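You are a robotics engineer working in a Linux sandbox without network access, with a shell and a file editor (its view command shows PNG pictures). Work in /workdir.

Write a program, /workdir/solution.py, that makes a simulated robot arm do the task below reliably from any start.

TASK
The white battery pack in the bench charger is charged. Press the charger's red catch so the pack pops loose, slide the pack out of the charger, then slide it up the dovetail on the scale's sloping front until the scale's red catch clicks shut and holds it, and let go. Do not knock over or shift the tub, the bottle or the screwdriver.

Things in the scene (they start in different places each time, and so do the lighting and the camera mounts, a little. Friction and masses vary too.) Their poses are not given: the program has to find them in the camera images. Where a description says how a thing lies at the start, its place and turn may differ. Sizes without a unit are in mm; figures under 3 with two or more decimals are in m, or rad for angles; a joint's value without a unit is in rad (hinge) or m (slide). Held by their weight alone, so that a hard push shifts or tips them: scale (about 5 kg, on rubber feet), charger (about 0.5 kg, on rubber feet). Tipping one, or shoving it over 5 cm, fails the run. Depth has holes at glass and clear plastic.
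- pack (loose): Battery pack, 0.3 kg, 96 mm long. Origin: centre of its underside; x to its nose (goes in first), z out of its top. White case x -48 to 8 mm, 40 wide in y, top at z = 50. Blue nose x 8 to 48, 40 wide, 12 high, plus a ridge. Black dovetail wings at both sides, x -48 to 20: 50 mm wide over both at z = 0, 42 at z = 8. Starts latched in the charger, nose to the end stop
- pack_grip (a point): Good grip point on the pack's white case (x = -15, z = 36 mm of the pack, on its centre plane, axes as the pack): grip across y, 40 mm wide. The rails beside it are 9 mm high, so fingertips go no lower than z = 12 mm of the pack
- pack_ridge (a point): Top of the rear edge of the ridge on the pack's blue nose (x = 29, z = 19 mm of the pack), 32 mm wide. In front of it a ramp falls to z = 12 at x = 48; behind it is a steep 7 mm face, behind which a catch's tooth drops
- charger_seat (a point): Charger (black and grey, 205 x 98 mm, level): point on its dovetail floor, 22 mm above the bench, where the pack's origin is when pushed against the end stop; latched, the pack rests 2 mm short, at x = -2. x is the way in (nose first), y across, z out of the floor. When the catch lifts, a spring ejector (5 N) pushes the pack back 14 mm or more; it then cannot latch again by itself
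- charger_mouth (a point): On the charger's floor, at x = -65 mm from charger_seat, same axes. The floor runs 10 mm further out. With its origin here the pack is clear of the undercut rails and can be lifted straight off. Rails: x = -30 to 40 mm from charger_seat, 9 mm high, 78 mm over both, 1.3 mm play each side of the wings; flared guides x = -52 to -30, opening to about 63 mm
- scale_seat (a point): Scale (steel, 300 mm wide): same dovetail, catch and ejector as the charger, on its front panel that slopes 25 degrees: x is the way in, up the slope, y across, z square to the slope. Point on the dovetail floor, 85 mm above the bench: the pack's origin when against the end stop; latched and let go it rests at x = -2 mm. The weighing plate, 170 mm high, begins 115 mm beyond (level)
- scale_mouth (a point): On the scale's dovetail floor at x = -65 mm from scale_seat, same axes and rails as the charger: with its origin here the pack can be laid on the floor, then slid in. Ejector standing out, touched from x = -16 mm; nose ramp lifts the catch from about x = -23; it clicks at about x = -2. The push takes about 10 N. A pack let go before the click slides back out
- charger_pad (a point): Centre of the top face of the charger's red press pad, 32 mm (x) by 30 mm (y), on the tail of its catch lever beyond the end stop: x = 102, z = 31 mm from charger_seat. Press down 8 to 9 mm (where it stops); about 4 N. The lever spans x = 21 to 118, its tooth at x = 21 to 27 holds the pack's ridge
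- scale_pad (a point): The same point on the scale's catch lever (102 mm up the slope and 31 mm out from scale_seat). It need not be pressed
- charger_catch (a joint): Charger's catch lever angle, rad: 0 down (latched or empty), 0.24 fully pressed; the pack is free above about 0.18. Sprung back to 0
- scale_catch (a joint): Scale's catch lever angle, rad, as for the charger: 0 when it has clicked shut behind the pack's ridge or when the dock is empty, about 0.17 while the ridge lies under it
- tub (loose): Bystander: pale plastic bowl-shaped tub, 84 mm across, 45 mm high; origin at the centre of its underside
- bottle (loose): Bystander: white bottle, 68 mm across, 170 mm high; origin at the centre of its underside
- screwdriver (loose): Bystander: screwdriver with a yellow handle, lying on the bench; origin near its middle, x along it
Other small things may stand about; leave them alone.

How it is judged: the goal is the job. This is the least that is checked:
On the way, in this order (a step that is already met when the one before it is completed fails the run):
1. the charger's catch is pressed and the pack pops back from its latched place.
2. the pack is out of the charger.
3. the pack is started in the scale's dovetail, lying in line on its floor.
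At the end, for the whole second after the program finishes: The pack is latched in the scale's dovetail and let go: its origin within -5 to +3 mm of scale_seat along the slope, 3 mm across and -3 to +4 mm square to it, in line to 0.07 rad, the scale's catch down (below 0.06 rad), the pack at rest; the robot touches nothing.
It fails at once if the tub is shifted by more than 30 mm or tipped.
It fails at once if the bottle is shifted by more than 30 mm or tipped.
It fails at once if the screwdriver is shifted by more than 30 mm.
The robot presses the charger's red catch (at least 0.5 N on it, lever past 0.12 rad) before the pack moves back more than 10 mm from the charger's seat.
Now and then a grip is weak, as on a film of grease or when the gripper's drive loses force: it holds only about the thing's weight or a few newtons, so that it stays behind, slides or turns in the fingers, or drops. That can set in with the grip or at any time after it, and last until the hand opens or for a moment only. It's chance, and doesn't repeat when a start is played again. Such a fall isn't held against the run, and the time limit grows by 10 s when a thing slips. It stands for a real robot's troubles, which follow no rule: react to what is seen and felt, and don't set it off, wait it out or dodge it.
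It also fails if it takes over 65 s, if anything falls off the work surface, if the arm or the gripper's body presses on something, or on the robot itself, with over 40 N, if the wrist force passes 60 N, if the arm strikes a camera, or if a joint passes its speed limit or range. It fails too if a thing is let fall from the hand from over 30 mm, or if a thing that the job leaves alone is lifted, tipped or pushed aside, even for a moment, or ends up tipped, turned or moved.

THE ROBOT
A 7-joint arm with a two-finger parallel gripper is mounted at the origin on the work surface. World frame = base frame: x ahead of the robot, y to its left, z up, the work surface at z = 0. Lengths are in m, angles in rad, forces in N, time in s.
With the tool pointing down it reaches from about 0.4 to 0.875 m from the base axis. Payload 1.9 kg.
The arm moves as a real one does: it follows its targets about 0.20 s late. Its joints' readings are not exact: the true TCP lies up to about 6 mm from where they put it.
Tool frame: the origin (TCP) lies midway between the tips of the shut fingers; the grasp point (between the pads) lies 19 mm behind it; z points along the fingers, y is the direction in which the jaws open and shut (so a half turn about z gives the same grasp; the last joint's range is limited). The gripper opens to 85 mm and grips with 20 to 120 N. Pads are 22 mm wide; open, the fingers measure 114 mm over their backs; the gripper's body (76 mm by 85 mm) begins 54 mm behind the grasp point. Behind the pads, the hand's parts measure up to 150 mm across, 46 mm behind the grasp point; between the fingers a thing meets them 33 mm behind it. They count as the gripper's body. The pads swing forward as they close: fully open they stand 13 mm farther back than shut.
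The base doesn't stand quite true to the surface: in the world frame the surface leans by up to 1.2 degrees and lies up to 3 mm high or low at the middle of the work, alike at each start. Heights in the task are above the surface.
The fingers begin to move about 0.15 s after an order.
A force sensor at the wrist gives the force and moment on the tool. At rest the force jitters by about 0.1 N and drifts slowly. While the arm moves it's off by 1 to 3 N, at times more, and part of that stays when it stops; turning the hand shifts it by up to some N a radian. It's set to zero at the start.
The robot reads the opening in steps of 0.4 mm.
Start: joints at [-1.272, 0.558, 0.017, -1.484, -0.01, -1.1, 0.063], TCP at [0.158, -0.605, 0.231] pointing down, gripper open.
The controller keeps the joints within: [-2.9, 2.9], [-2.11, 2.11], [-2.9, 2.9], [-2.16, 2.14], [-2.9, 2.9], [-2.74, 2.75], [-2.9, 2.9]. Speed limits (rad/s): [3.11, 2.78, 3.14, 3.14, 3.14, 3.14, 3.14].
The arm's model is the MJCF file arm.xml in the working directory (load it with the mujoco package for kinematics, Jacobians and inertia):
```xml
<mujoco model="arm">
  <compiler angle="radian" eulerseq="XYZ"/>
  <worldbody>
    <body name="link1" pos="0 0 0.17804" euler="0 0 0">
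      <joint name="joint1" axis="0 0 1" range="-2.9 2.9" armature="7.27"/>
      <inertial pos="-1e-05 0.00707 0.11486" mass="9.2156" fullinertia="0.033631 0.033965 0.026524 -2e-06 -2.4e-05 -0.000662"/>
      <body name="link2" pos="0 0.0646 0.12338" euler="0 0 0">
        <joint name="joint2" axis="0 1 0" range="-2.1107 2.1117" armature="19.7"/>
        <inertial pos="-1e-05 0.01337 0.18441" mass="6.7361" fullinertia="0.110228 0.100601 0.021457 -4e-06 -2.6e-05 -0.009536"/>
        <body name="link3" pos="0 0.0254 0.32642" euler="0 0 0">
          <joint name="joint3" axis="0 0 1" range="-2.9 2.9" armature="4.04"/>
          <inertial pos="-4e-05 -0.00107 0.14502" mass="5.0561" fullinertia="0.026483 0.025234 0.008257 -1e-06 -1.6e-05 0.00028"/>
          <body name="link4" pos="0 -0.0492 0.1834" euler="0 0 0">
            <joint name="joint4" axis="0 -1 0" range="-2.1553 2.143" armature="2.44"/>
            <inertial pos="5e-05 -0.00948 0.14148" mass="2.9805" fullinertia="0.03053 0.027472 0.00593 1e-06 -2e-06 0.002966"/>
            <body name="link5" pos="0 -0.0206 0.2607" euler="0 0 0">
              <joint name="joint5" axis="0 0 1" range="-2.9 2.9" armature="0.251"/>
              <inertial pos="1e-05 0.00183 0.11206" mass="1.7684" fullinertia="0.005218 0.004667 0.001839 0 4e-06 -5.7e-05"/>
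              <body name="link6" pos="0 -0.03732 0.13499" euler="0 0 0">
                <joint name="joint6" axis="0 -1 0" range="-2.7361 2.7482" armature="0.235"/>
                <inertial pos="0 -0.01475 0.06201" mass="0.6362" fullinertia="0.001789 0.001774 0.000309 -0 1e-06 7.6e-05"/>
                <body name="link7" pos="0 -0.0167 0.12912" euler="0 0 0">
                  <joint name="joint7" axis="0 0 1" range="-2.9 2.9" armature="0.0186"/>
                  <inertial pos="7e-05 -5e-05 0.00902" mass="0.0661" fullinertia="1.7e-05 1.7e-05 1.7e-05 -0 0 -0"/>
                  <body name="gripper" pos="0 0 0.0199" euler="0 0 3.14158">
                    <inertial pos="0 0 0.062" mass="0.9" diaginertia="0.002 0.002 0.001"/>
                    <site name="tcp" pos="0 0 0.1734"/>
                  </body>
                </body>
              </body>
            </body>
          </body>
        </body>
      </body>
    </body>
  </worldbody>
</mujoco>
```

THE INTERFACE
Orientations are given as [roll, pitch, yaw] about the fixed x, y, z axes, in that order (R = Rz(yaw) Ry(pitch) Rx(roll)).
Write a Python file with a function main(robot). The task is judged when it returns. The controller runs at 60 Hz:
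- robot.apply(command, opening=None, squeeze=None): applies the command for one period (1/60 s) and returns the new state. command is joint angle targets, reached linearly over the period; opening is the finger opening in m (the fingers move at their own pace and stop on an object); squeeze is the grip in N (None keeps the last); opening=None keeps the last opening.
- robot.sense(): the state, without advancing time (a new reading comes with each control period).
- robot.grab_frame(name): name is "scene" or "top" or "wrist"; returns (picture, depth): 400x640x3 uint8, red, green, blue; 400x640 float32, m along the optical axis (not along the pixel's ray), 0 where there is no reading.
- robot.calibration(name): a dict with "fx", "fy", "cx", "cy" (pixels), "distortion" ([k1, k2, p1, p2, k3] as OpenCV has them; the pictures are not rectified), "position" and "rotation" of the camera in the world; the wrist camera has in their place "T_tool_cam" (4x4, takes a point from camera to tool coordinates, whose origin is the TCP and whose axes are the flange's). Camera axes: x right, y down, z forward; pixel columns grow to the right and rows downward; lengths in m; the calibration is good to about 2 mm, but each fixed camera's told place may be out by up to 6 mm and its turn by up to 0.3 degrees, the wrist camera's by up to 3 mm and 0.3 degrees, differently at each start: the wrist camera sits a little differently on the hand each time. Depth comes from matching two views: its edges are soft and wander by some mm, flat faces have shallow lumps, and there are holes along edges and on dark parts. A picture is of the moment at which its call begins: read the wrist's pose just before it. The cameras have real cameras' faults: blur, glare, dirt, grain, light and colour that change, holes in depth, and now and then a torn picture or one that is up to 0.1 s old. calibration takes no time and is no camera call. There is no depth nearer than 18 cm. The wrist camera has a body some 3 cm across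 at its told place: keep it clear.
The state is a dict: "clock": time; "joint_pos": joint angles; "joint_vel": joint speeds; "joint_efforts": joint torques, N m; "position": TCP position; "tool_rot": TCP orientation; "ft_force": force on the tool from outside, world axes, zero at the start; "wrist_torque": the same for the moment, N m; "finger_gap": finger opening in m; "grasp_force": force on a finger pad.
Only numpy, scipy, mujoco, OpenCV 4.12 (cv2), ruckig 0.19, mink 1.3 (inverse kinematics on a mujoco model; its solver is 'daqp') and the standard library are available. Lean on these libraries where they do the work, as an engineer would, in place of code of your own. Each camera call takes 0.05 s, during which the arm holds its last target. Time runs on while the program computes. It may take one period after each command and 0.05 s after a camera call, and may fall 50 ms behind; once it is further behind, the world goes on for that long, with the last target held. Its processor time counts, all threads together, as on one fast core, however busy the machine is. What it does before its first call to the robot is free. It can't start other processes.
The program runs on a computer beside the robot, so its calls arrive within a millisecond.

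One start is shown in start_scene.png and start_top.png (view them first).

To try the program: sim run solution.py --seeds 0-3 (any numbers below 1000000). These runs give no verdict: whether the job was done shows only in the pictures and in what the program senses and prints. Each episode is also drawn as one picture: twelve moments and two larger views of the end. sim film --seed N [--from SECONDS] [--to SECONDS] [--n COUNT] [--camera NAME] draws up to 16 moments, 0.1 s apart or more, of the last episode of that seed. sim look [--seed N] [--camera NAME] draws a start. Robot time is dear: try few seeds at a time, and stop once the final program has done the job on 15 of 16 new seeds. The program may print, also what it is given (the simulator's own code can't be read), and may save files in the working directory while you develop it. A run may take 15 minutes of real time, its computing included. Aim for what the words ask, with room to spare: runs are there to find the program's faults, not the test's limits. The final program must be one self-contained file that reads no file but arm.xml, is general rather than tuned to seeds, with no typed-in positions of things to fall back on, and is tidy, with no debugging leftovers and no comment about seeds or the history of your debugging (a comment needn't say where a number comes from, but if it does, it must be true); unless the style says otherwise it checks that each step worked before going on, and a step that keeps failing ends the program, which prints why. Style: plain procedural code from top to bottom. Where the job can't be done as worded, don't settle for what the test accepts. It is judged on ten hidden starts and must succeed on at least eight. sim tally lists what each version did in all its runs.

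View /workdir/start_scene.png

View /workdir/start_top.png

```bash
cd /workdir; ls -la; sim --help; sim run --help; sim look --help; sim film --help; nproc; python -V
```

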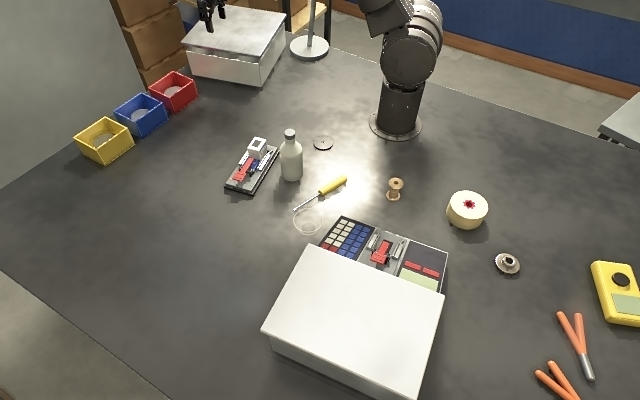

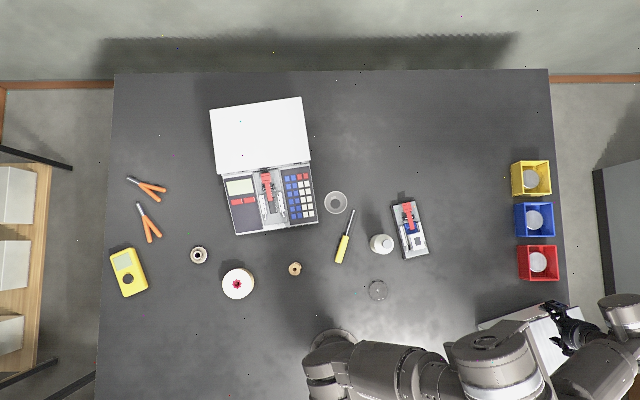

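```text
total 664
drwxr-xr-x  3 agent agent   4096 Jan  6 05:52 .
drwxr-xr-x 23 root  root    4096 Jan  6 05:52 ..
-rw-r--r--  1 agent agent   2421 Jan  1  1970 arm.xml
drwxr-xr-x  2 agent agent   4096 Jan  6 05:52 pics
-rw-r--r--  1 agent agent 284272 Jan  1  1970 start_scene.png
-rw-r--r--  1 agent agent 374355 Jan  1  1970 start_top.png
usage: sim [-h] {run,look,film,tally} ...

positional arguments:
  {run,look,film,tally}

options:
  -h, --help            show this help message and exit
usage: sim run [-h] [--seeds SEEDS] [--film] program

positional arguments:
  program

options:
  -h, --help     show this help message and exit
  --seeds SEEDS
  --film
usage: sim look [-h] [--seed SEED] [--camera CAMERA]

options:
  -h, --help       show this help message and exit
  --seed SEED
  --camera CAMERA
usage: sim film [-h] [--seed SEED] [--from START] [--to STOP] [--n N]
                [--camera CAMERA]

options:
  -h, --help       show this help message and exit
  --seed SEED
  --from START
  --to STOP
  --n N
  --camera CAMERA
4
Python 3.13.15
```

```bash
cd /workdir; for s in 1 2 3 4 5 6; do sim look --seed $s --camera top; done; sim look --seed 1 --camera wrist; ls pics; sim tally
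```

```text
picture: /workdir/pics/look_1.png
picture: /workdir/pics/look_2.png
picture: /workdir/pics/look_3.png
picture: /workdir/pics/look_4.png
picture: /workdir/pics/look_5.png
picture: /workdir/pics/look_6.png
picture: /workdir/pics/look_7.png
look_1.png
look_2.png
look_3.png
look_4.png
look_5.png
look_6.png
look_7.png
no runs yet
```

```bash
cd /workdir; python -c "
import cv2,numpy as np
I=[cv2.imread(f'pics/look_{i}.png') for i in range(1,7)]
print(I[0].shape)
cv2.imwrite('m.png',np.vstack([np.hstack(I[i:i+2]) for i in (0,2,4)]))"
```

View /workdir/m.png

View /workdir/pics/look_7.png

```text
(400, 640, 3)
```

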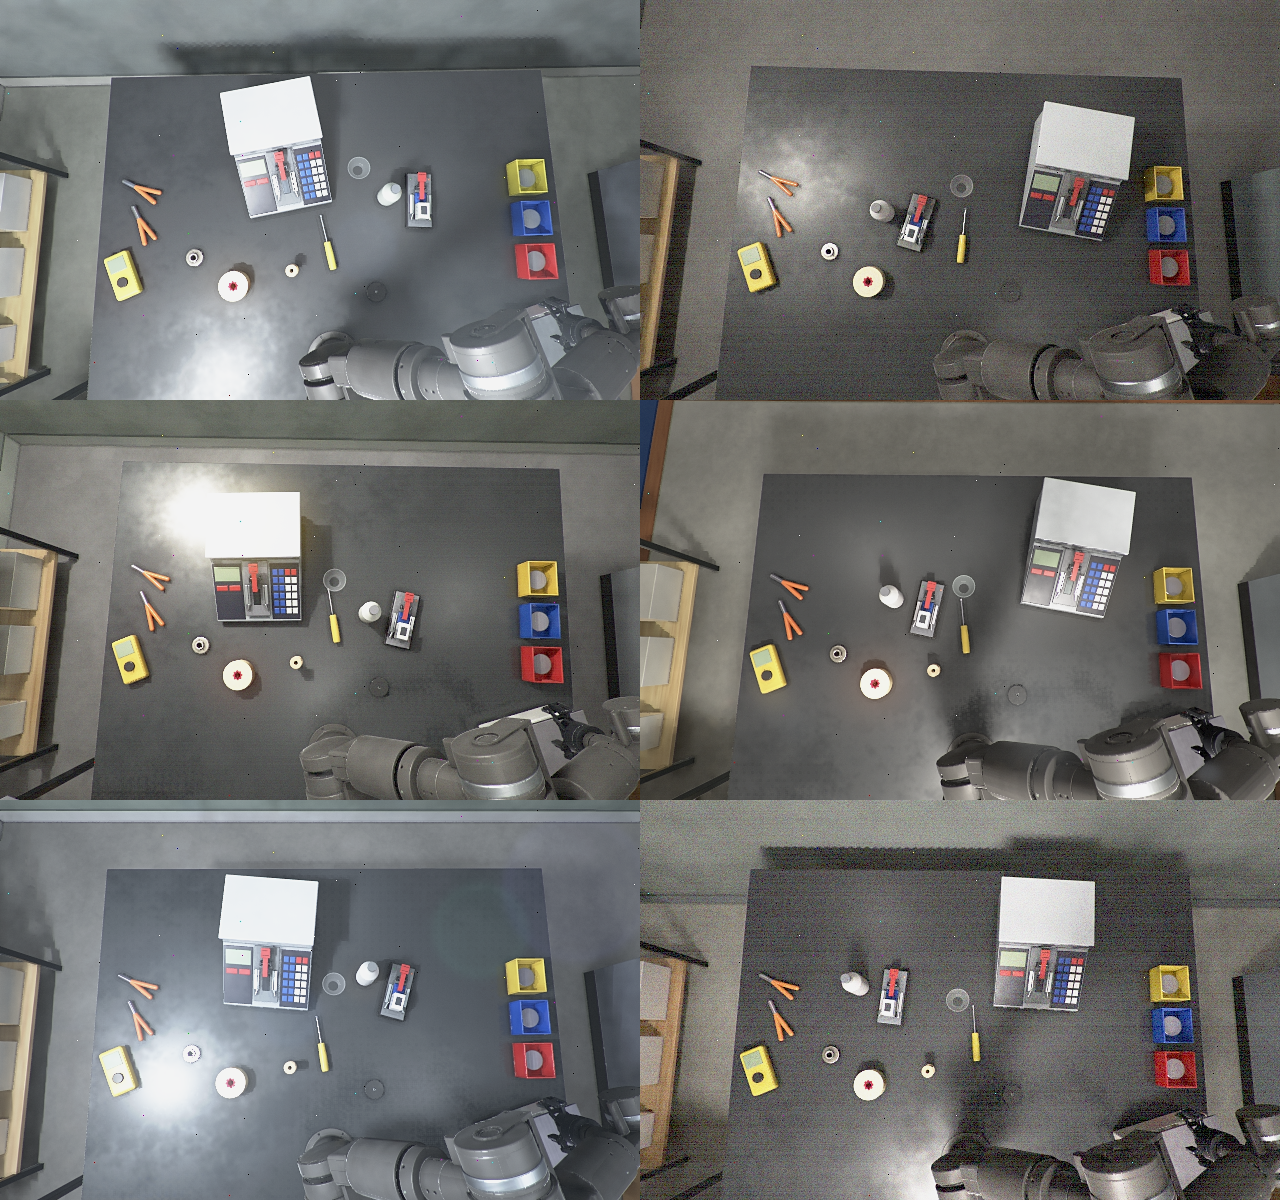

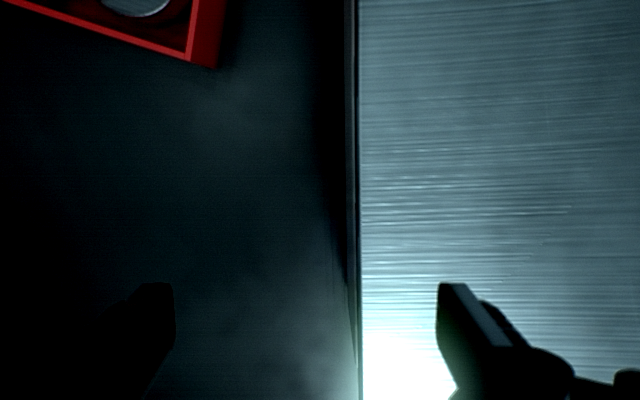

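```bash
cd /workdir; mkdir -p d; cat > probe0.py <<'E'
import numpy as np, pickle, os, time
def main(robot):
    out={'s':robot.sense()}
    for n in ('top','scene','wrist'):
        out[n]=[robot.grab_frame(n) for _ in range(3)]
        out[n+'_cal']=robot.calibration(n)
    k=len([f for f in os.listdir('d') if f.startswith('p0_')])
    pickle.dump(out,open(f'd/p0_{k}_{os.getpid()}.pkl','wb'))
    print(k,os.getpid(),out['s'],out['top_cal'],out['scene_cal'],out['wrist_cal'])
E
sim run probe0.py --seeds 0-5; ls d
```

```text
seed 0: ran (1.75 s)
  peaks (forces smoothed over 0.04 s; joint_speed as a share of its limit): {'wrist_N': 0.03, 'joint_speed': 0.0}
  printed:
    3 1370 {'clock': 0.0, 'joint_pos': array([-1.27183011,  0.55886836,  0.01741868, -1.48482208, -0.01021036,
           -1.09964846,  0.06263348]), 'joint_vel': array([-0.00205619, -0.00086954, -0.00181631, -0.000318  ,  0.0009638 ,
            0.00395666,  0.0002251 ]), 'joint_efforts': array([ 4.05947143e-01, -5.04530521e+01, -2.21937039e+00,  1.98699929e+01,
           -7.00335675e-01,  2.40882879e-02,  7.16269523e-03]), 'position': array([ 0.15810846, -0.60431768,  0.23041064]), 'tool_rot': array([-3.14155126e+00,  1.66208453e-03, -1.31502925e+00]), 'ft_force': array([0., 0., 0.]), 'wrist_torque': array([-0.00196372, -0.00127021, -0.00295375]), 'grasp_force': 0.0, 'finger_gap': 0.085275} {'fx': 344.2388888888889, 'fy': 344.2388888888889, 'cx': 319.5, 'cy': 199.5, 'distortion': array([-0.,  0.,  0.,  0.,  0.]), 'position': array([0.3930479 , 0.03312875, 1.24683532]), 'rotation': array([-3.01053105e+00, -6.57203536e-04, -1.57810773e+00])} {'fx': 401.5, 'fy': 401.5, 'cx': 319.9, 'cy': 216.10000000000002, 'distortion': array([0.0427, 0.    , 0.    , 0.    , 0.    ]), 'position': array([1.07070459, 0.35653829, 0.94979184]), 'rotation': array([-2.50278787, -0.0135503 ,  2.1062824 ])} {'fx': 430.98, 'fy': 430.98, 'cx': 319.06, 'cy': 211.75, 'distortion': array([0.1644, 0.    , 0.    , 0.    , 0.    ]),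 'T_tool_cam': array([[-3.03544974e-04, -9.64417239e-01, -2.64384752e-01,
             6.79398226e-02],
           [ 9.99999676e-01, -9.57247941e-05, -7.98935009e-04,
             3.38481781e-03],
           [ 7.45198520e-04, -2.64384909e-01,  9.64416956e-01,
            -1.42839562e-01],
           [ 0.00000000e+00,  0.00000000e+00,  0.00000000e+00,
             1.00000000e+00]])}
seed 1: ran (1.75 s)
  peaks (forces smoothed over 0.04 s; joint_speed as a share of its limit): {'wrist_N': 0.03, 'joint_speed': 0.0}
  printed:
    2 1371 {'clock': 0.0, 'joint_pos': array([-1.27180867,  0.55888801,  0.01738878, -1.48484342, -0.01020431,
           -1.09959175,  0.06259111]), 'joint_vel': array([-1.74792131e-03, -8.66423373e-05,  2.20565355e-03,  1.50570545e-03,
            1.22842519e-03,  2.35650398e-03,  8.29051616e-04]), 'joint_efforts': array([ 4.06993813e-01, -5.04452639e+01, -2.21562631e+00,  1.98792639e+01,
           -6.93398026e-01,  2.70795104e-02,  7.04075263e-03]), 'position': array([ 0.15810803, -0.60432158,  0.2303924 ]), 'tool_rot': array([-3.14156018e+00,  1.64607173e-03, -1.31499336e+00]), 'ft_force': array([0., 0., 0.]), 'wrist_torque': array([ 0.00291479, -0.00666891,  0.00197307]), 'grasp_force': 0.0, 'finger_gap': 0.085275} {'fx': 344.2388888888889, 'fy': 344.2388888888889, 'cx': 319.5, 'cy': 199.5, 'distortion': array([-0.,  0.,  0.,  0.,  0.]), 'position': array([0.37575106, 0.04367415, 1.26808036]), 'rotation': array([-3.00166288,  0.00484899, -1.59081332])} {'fx': 401.5, 'fy': 401.5, 'cx': 319.9, 'cy': 216.10000000000002, 'distortion': array([0.0427, 0.    , 0.    , 0.    , 0.    ]), 'position': array([1.07311825, 0.3351738 , 0.91136408]), 'rotation': array([-2.49565225, -0.01174776,  2.06018781])} {'fx': 430.98, 'fy': 430.98, 'cx': 319.06, 'cy': 211.75, 'distortion': array([0.1644, 0.    , 0.    , 0.    , 0.    ]), 'T_tool_cam': array([[-3.03544974e-04, -9.64417239e-01, -2.64384752e-01,
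             6.79397070e-02],
           [ 9.99999676e-01, -9.57247941e-05, -7.98935009e-04,
             3.38558032e-03],
           [ 7.45198520e-04, -2.64384909e-01,  9.64416956e-01,
            -1.42837504e-01],
           [ 0.00000000e+00,  0.00000000e+00,  0.00000000e+00,
             1.00000000e+00]])}
seed 2: ran (1.75 s)
  peaks (forces smoothed over 0.04 s; joint_speed as a share of its limit): {'wrist_N': 0.03, 'joint_speed': 0.0}
  printed:
    0 1372 {'clock': 0.0, 'joint_pos': array([-1.27177981,  0.55888874,  0.01740257, -1.48482408, -0.01022763,
           -1.09957455,  0.06260539]), 'joint_vel': array([ 0.00136602,  0.00075446,  0.0011929 , -0.00185486,  0.00096819,
            0.00128086,  0.00017741]), 'joint_efforts': array([ 4.05806641e-01, -5.04524126e+01, -2.22726642e+00,  1.98699079e+01,
           -6.98202009e-01,  2.46168634e-02, -1.26149704e-03]), 'position': array([ 0.15813181, -0.60433314,  0.230399  ]), 'tool_rot': array([-3.14157147e+00,  1.60934449e-03, -1.31495668e+00]), 'ft_force': array([0., 0., 0.]), 'wrist_torque': array([ 0.00073408,  0.00382975, -0.00208582]), 'grasp_force': 0.0, 'finger_gap': 0.085275} {'fx': 344.2388888888889, 'fy': 344.2388888888889, 'cx': 319.5, 'cy': 199.5, 'distortion': array([-0.,  0.,  0.,  0.,  0.]), 'position': array([0.38723251, 0.06062271, 1.27329823]), 'rotation': array([-3.00652255, -0.02554233, -1.55605443])} {'fx': 401.5, 'fy': 401.5, 'cx': 319.9, 'cy': 216.10000000000002, 'distortion': array([0.0427, 0.    , 0.    , 0.    , 0.    ]), 'position': array([1.08987127, 0.36271358, 0.93537876]), 'rotation': array([-2.4886503 ,  0.00729017,  2.10308601])} {'fx': 430.98, 'fy': 430.98, 'cx': 319.06, 'cy': 211.75, 'distortion': array([0.1644, 0.    , 0.    , 0.    , 0.    ]), 'T_tool_cam': array([[-3.03544974e-04, -9.64417239e-01, -2.64384752e-01,
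             6.79427919e-02],
           [ 9.99999676e-01, -9.57247941e-05, -7.98935009e-04,
             3.38349263e-03],
           [ 7.45198520e-04, -2.64384909e-01,  9.64416956e-01,
            -1.42833671e-01],
           [ 0.00000000e+00,  0.00000000e+00,  0.00000000e+00,
             1.00000000e+00]])}
seed 3: ran (1.75 s)
  peaks (forces smoothed over 0.04 s; joint_speed as a share of its limit): {'wrist_N': 0.03, 'joint_speed': 0.0}
  printed:
    1 1374 {'clock': 0.0, 'joint_pos': array([-1.2718006 ,  0.55888488,  0.01738115, -1.48482651, -0.01017545,
           -1.09960305,  0.06261215]), 'joint_vel': array([ 2.65625502e-04,  1.17051477e-03, -4.86451405e-04, -1.36403155e-03,
           -5.31376788e-05, -5.26326816e-04, -9.75019829e-05]), 'joint_efforts': array([ 4.13713715e-01, -5.04490868e+01, -2.22320027e+00,  1.98627953e+01,
           -6.98404488e-01,  2.91373422e-02,  8.66618764e-03]), 'position': array([ 0.15811769, -0.60432243,  0.23039939]), 'tool_rot': array([-3.14153821e+00,  1.63878422e-03, -1.31502607e+00]), 'ft_force': array([0., 0., 0.]), 'wrist_torque': array([-0.00193992, -0.00269684, -0.00412394]), 'grasp_force': 0.0, 'finger_gap': 0.085275} {'fx': 344.2388888888889, 'fy': 344.2388888888889, 'cx': 319.5, 'cy': 199.5, 'distortion': array([-0.,  0.,  0.,  0.,  0.]), 'position': array([0.40027049, 0.04382338, 1.27405811]), 'rotation': array([-3.03635048,  0.00902   , -1.54759158])} {'fx': 401.5, 'fy': 401.5, 'cx': 319.9, 'cy': 216.10000000000002, 'distortion': array([0.0427, 0.    , 0.    , 0.    , 0.    ]), 'position': array([1.08910765, 0.34727122, 0.93664145]), 'rotation': array([-2.49540349e+00, -3.12483304e-04,  2.09232137e+00])} {'fx': 430.98, 'fy': 430.98, 'cx': 319.06, 'cy': 211.75, 'distortion': array([0.1644, 0.    , 0.    , 0.    , 0.    ]), 'T_tool_cam': array([[-3.03544974e-04, -9.64417239e-01, -2.64384752e-01,
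             6.79406864e-02],
           [ 9.99999676e-01, -9.57247941e-05, -7.98935009e-04,
             3.38424505e-03],
           [ 7.45198520e-04, -2.64384909e-01,  9.64416956e-01,
            -1.42838470e-01],
           [ 0.00000000e+00,  0.00000000e+00,  0.00000000e+00,
             1.00000000e+00]])}
seed 4: ran (1.75 s)
  peaks (forces smoothed over 0.04 s; joint_speed as a share of its limit): {'wrist_N': 0.03, 'joint_speed': 0.0}
  printed:
    5 3212 {'clock': 0.0, 'joint_pos': array([-1.27180362,  0.55888891,  0.01739652, -1.48480932, -0.01019983,
           -1.09960451,  0.06256563]), 'joint_vel': array([-0.00055761, -0.00093261, -0.00103824,  0.00017918,  0.00075538,
            0.00033406, -0.00010297]), 'joint_efforts': array([ 4.08601579e-01, -5.04587156e+01, -2.22604634e+00,  1.98713362e+01,
           -7.01947446e-01,  3.48698977e-02, -3.14819257e-03]), 'position': array([ 0.15812055, -0.60433207,  0.23040315]), 'tool_rot': array([-3.14155093e+00,  1.62609383e-03, -1.31495861e+00]), 'ft_force': array([0., 0., 0.]), 'wrist_torque': array([ 0.00765988, -0.00550164,  0.00822583]), 'grasp_force': 0.0, 'finger_gap': 0.085275} {'fx': 344.2388888888889, 'fy': 344.2388888888889, 'cx': 319.5, 'cy': 199.5, 'distortion': array([-0.,  0.,  0.,  0.,  0.]), 'position': array([0.37684051, 0.03056692, 1.2714418 ]), 'rotation': array([-2.999262  ,  0.01539313, -1.55903065])} {'fx': 401.5, 'fy': 401.5, 'cx': 319.9, 'cy': 216.10000000000002, 'distortion': array([0.0427, 0.    , 0.    , 0.    , 0.    ]), 'position': array([1.08667571, 0.37235453, 0.93633803]), 'rotation': array([-2.47340441e+00, -1.36387499e-03,  2.07168377e+00])} {'fx': 430.98, 'fy': 430.98, 'cx': 319.06, 'cy': 211.75, 'distortion': array([0.1644, 0.    , 0.    , 0.    , 0.    ]), 'T_tool_cam': array([[-3.03544974e-04, -9.64417239e-01, -2.64384752e-01,
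             6.79386363e-02],
           [ 9.99999676e-01, -9.57247941e-05, -7.98935009e-04,
             3.38669047e-03],
           [ 7.45198520e-04, -2.64384909e-01,  9.64416956e-01,
            -1.42837564e-01],
           [ 0.00000000e+00,  0.00000000e+00,  0.00000000e+00,
             1.00000000e+00]])}
seed 5: ran (1.75 s)
  peaks (forces smoothed over 0.04 s; joint_speed as a share of its limit): {'wrist_N': 0.03, 'joint_speed': 0.0}
  printed:
    4 3215 {'clock': 0.0, 'joint_pos': array([-1.27179899,  0.55886618,  0.01739094, -1.48485921, -0.01019576,
           -1.09963145,  0.06255913]), 'joint_vel': array([-0.00098209, -0.00186514,  0.00057062, -0.00035086,  0.00087608,
           -0.00190244, -0.00132521]), 'joint_efforts': array([ 4.11850026e-01, -5.04606073e+01, -2.21890831e+00,  1.98592104e+01,
           -7.03352849e-01,  2.26826714e-02,  1.03409504e-02]), 'position': array([ 0.15811143, -0.6043007 ,  0.23039994]), 'tool_rot': array([-3.14155385e+00,  1.68016978e-03, -1.31495361e+00]), 'ft_force': array([0., 0., 0.]), 'wrist_torque': array([-0.00064735,  0.00173274,  0.00277761]), 'grasp_force': 0.0, 'finger_gap': 0.085275} {'fx': 344.2388888888889, 'fy': 344.2388888888889, 'cx': 319.5, 'cy': 199.5, 'distortion': array([-0.,  0.,  0.,  0.,  0.]), 'position': array([0.38561555, 0.05552877, 1.25905929]), 'rotation': array([-3.01476197, -0.01575542, -1.58675704])} {'fx': 401.5, 'fy': 401.5, 'cx': 319.9, 'cy': 216.10000000000002, 'distortion': array([0.0427, 0.    , 0.    , 0.    , 0.    ]), 'position': array([1.07689616, 0.34435162, 0.93558796]), 'rotation': array([-2.49977533, -0.01995676,  2.12505622])} {'fx': 430.98, 'fy': 430.98, 'cx': 319.06, 'cy': 211.75, 'distortion': array([0.1644, 0.    , 0.    , 0.    , 0.    ]), 'T_tool_cam': array([[-3.03544974e-04, -9.64417239e-01, -2.64384752e-01,
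             6.79429528e-02],
           [ 9.99999676e-01, -9.57247941e-05, -7.98935009e-04,
             3.38287932e-03],
           [ 7.45198520e-04, -2.64384909e-01,  9.64416956e-01,
            -1.42835114e-01],
           [ 0.00000000e+00,  0.00000000e+00,  0.00000000e+00,
             1.00000000e+00]])}
6 run
p0_0_1372.pkl
p0_1_1374.pkl
p0_2_1371.pkl
p0_3_1370.pkl
p0_4_3215.pkl
p0_5_3212.pkl
```

```bash
cd /workdir; cd d; mv p0_3_1370.pkl s0.pkl; mv p0_2_1371.pkl s1.pkl; mv p0_0_1372.pkl s2.pkl; mv p0_1_1374.pkl s3.pkl; mv p0_5_3212.pkl s4.pkl; mv p0_4_3215.pkl s5.pkl; cd ..
cat > v0.py <<'E'
import pickle,numpy as np,cv2
from scipy.spatial.transform import Rotation as Rot
def cloud(depth,c):
    v,u=np.mgrid[:400,:640]
    K=np.array([[c['fx'],0,c['cx']],[0,c['fy'],c['cy']],[0,0,1]])
    r=cv2.undistortPoints(np.stack([u,v],-1).reshape(-1,1,2).astype(np.float64),K,c['distortion']).reshape(400,640,2)
    P=np.dstack([r,np.ones((400,640))])*depth[...,None]
    return P@Rot.from_euler('xyz',c['rotation']).as_matrix().T+c['position']
if __name__=='__main__':
  rows=[]
  for s in range(6):
    o=pickle.load(open(f'd/s{s}.pkl','rb'))
    im,d=o['top'][0]
    P=cloud(d,o['top_cal'])
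    h=cv2.applyColorMap(np.clip((P[...,2]+.02)/.22*255,0,255).astype(np.uint8),cv2.COLORMAP_TURBO);h[d==0]=0
    rows.append(cv2.resize(np.hstack([im[70:290,180:520,::-1],h[70:290,180:520]]),None,fx=2.5,fy=2.5,interpolation=cv2.INTER_CUBIC))
    m=(d>0)&(abs(P[...,2])<.03)&(P[...,0]>.2)&(P[...,0]<.9)&(abs(P[...,1])<.6)
    for _ in range(4):
        A=np.c_[P[m][:,:2],np.ones(m.sum())];co=np.linalg.lstsq(A,P[m][:,2],rcond=None)[0]
        res=P[...,2]-P[...,:2]@co[:2]-co[2]; sd=res[m].std(); m&=abs(res)<2.5*sd
    print(s,co,sd)
  cv2.imwrite('m.png',np.vstack(rows[:3]))
E
python v0.py
```

View /workdir/m.png

```text
0 [-0.0113567   0.00287817  0.0097646 ] 0.0042924188711078535
1 [-0.0118408   0.00654943  0.00523654] 0.004522440826901484
2 [-0.00716041  0.00181127  0.00895533] 0.004485381953335251
3 [-0.01092449 -0.00208414  0.00639089] 0.004534562178660986
4 [-0.0123028   0.00155418  0.00704865] 0.004552692525272184
5 [-0.01110063  0.00218361  0.00660958] 0.004432284015603084
```

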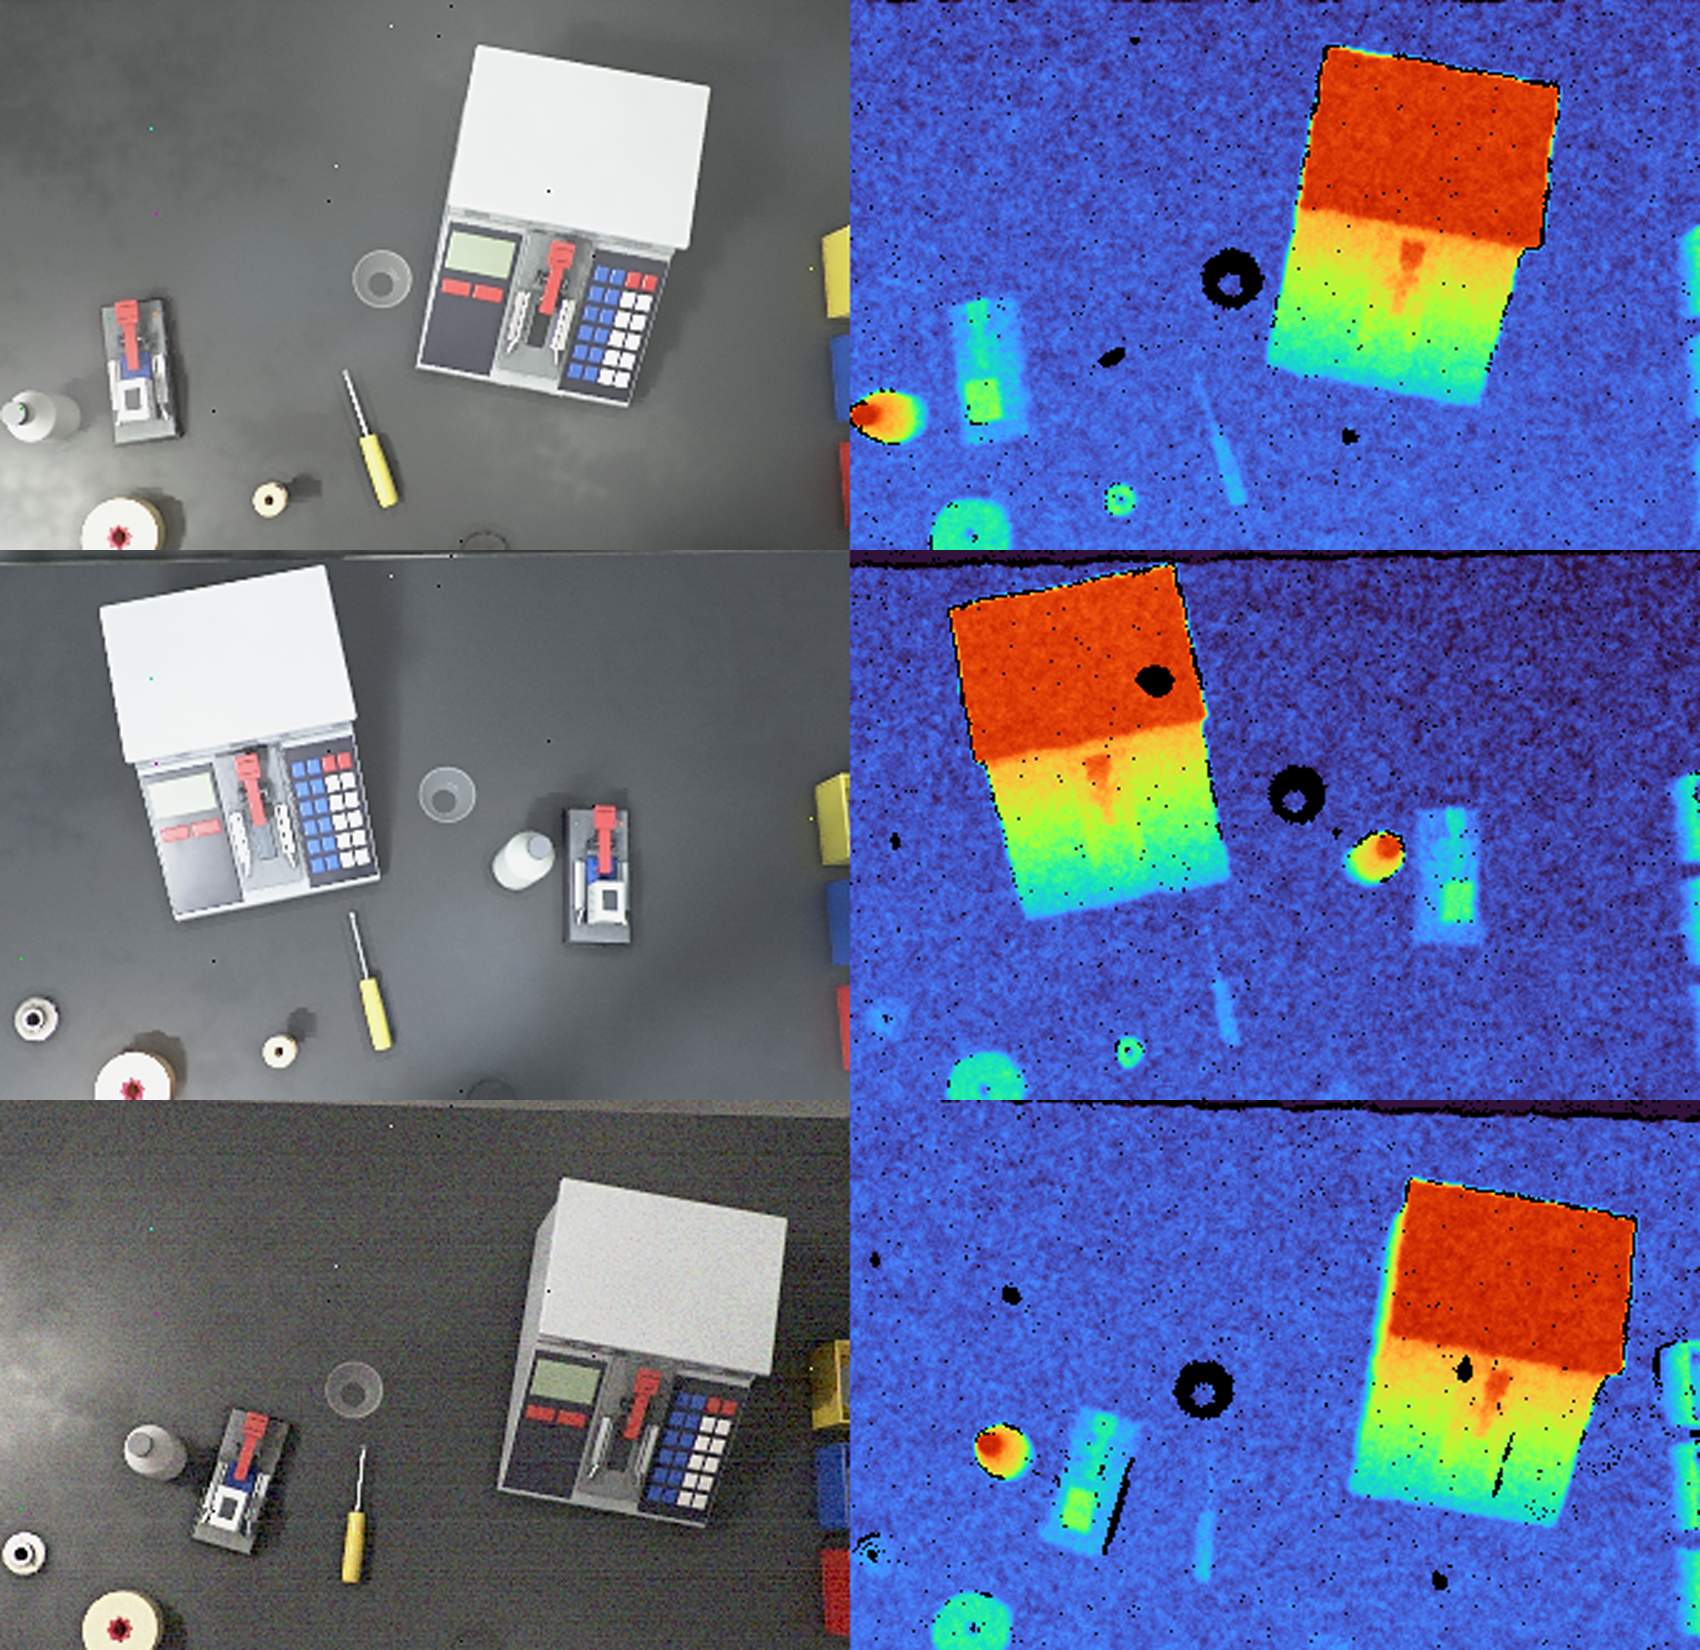

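```bash
cd /workdir; cat > base.py <<'E'
import numpy as np, cv2, mujoco, mink, pickle, os
from ruckig import Ruckig, InputParameter, Trajectory
from scipy.spatial.transform import Rotation as Rot
DT=1/60
MODEL=mujoco.MjModel.from_xml_path('arm.xml')
CFG=mink.Configuration(MODEL)
TASK=mink.FrameTask('tcp','site',1.,.3)
POST=mink.PostureTask(MODEL,np.array([0,0,1e-2,0,0,0,0])+1e-4)
def T(p,R=np.eye(3)):
    M=np.eye(4);M[:3,:3]=R;M[:3,3]=p;return M
def rpy(r,p,y): return Rot.from_euler('xyz',[r,p,y]).as_matrix()
def ik(M,q,n=2):
    CFG.update(q);TASK.set_target(mink.SE3.from_matrix(M));q0=q.copy();q0[2]=0;POST.set_target(q0)
    for _ in range(n):
        CFG.integrate_inplace(mink.solve_ik(CFG,[TASK,POST],1.,'daqp',1e-8,limits=[]),1.)
    return CFG.q
def fk(q):
    CFG.update(q);return CFG.get_transform_frame_to_world('tcp','site').as_matrix()
def pose(s): return T(s['position'],rpy(*s['tool_rot']))
class A: q=None;M=None;log=[]
def step(robot,M,**k):
    A.q=ik(M,A.q);A.M=M;s=robot.apply(A.q,**k);A.log.append((M,A.q,s));return s
def move(robot,M,v=.4,a=1.2,**k):
    M0=A.M;dp=M[:3,3]-M0[:3,3];dr=Rot.from_matrix(M[:3,:3]@M0[:3,:3].T).as_rotvec()
    L=max(np.linalg.norm(dp),np.linalg.norm(dr)*.3,1e-6)
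    i=InputParameter(1);i.target_position=[L];i.max_velocity=[v];i.max_acceleration=[a];i.max_jerk=[a*8];tr=Trajectory(1);Ruckig(1).calculate(i,tr)
    for t in np.arange(DT,tr.duration+DT,DT):
        u=tr.at_time(min(t,tr.duration))[0][0]/L
        step(robot,T(M0[:3,3]+u*dp,Rot.from_rotvec(u*dr).as_matrix()@M0[:3,:3]),**k)
def wait(robot,t,**k):
    for _ in range(int(t/DT)): s=step(robot,A.M,**k)
    return s
def levers(robot):
    from v0 import cloud
    fr=[robot.grab_frame('top') for _ in range(3)]
    im=fr[0][0];d=np.median([f[1] for f in fr],0);P=cloud(d,robot.calibration('top'))
    f=im.astype(float); red=(f[...,0]-np.maximum(f[...,1],f[...,2]))/(f[...,0]+20)
    n,l=cv2.connectedComponents((red>.28).astype(np.uint8));o={}
    for i in range(1,n):
        p=P[(l==i)&(d>0)]
        if len(p)<100: continue
        c=p.mean(0);w,v=np.linalg.eigh(np.cov(p[:,:2].T));w=np.sqrt(12*w)
        if .02<w[0]<.035 and .08<w[1]<.11:
            y=np.arctan(v[1,1]/v[0,1])
            if .03<c[2]<.07:o['c']=T(c,rpy(0,0,y))@T([-.075,0,-.027])
            if .125<c[2]<.16:o['s']=T(c,rpy(0,-np.radians(25),y))@T([-.075,0,-.027])
    return o
DOWN=rpy(np.pi,0,0)
E
cat > probe1.py <<'E'
import sys;sys.path.insert(0,'/workdir')
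from base import *
def main(robot):
    s=robot.sense();A.q=s['joint_pos'].copy();A.M=fk(A.q)
    o=levers(robot);out={'o':o,'cal':robot.calibration('wrist'),'v':[]}
    def snap():
        wait(robot,.6);s=robot.sense();out['v'].append((pose(s),[robot.grab_frame('wrist') for _ in range(2)]))
    move(robot,T([0,0,.07])@A.M)
    move(robot,o['c']@T([0,0,.25],DOWN));snap()
    move(robot,o['c']@T([0.01,0,.11],DOWN),opening=.06);snap()
    wait(robot,.5,opening=0);snap()
    move(robot,o['c']@T([0,0,.25],DOWN),opening=.04);snap()
    move(robot,o['s']@T([0,0,.20],DOWN));snap()
    move(robot,o['s']@T([0,0,.10],DOWN));snap()
    move(robot,o['s']@T([-.05,0,.07],DOWN));snap()
    out['log']=A.log
    pickle.dump(out,open(f"d/p1_{int(o['c'][1,3]*1000)}.pkl",'wb'));print(o['c'][:3,3],o['s'][:3,3],A.q)
E
sim run probe1.py --seeds 0-3; ls d pics
```

```text
seed 0: ran (15.4 s, 0.2 s of it while the program computed)
  peaks (forces smoothed over 0.04 s; joint_speed as a share of its limit): {'wrist_N': 1.5, 'joint_speed': 0.37}
  printed:
    [0.47347204 0.32904465 0.02503028] [ 0.54827544 -0.22716548  0.08678712] [-4.33567961e-01  4.01585768e-01 -6.03008179e-20 -2.16929906e+00
      5.96342376e-01 -1.74383129e-01 -8.00785577e-01]
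seed 1: stopped at 11.65 s: joint 5 passed its speed limit (11.65 s, 0.07 s of it while the program computed)
  peaks (forces smoothed over 0.04 s; joint_speed as a share of its limit): {'wrist_N': 2.48, 'joint_speed': 1.16}
seed 2: ran (15.22 s, 0.41 s of it while the program computed)
  peaks (forces smoothed over 0.04 s; joint_speed as a share of its limit): {'wrist_N': 1.5, 'joint_speed': 0.49}
  printed:
    [0.45507557 0.19147585 0.02659385] [ 0.52414436 -0.34823773  0.08736785] [-7.37171399e-01  4.69622248e-01 -7.47599952e-20 -2.01312480e+00
      6.99182088e-01 -3.67878017e-01 -1.20072663e+00]
seed 3: ran (14.01 s, 0.16 s of it while the program computed)
  peaks (forces smoothed over 0.04 s; joint_speed as a share of its limit): {'wrist_N': 1.46, 'joint_speed': 0.47}
  printed:
    [ 0.44762713 -0.24036837  0.02223105] [0.53557916 0.27879068 0.08240596] [ 6.84556775e-01  4.51862943e-01  1.77620482e-19 -2.28638441e+00
     -1.37399365e+00 -2.73436910e-01  1.99638643e+00]
seed 0 drawn, picture: /workdir/pics/film_10_0.png
seed 1 drawn, picture: /workdir/pics/film_10_1.png
seed 2 drawn, picture: /workdir/pics/film_10_2.png
seed 3 drawn, picture: /workdir/pics/film_10_3.png
4 run
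d:
p1_-240.pkl
p1_191.pkl
p1_329.pkl
s0.pkl
s1.pkl
s2.pkl
s3.pkl
s4.pkl
s5.pkl

pics:
film_10_0.png
film_10_1.png
film_10_2.png
film_10_3.png
look_1.png
look_2.png
look_3.png
look_4.png
look_5.png
look_6.png
look_7.png
```

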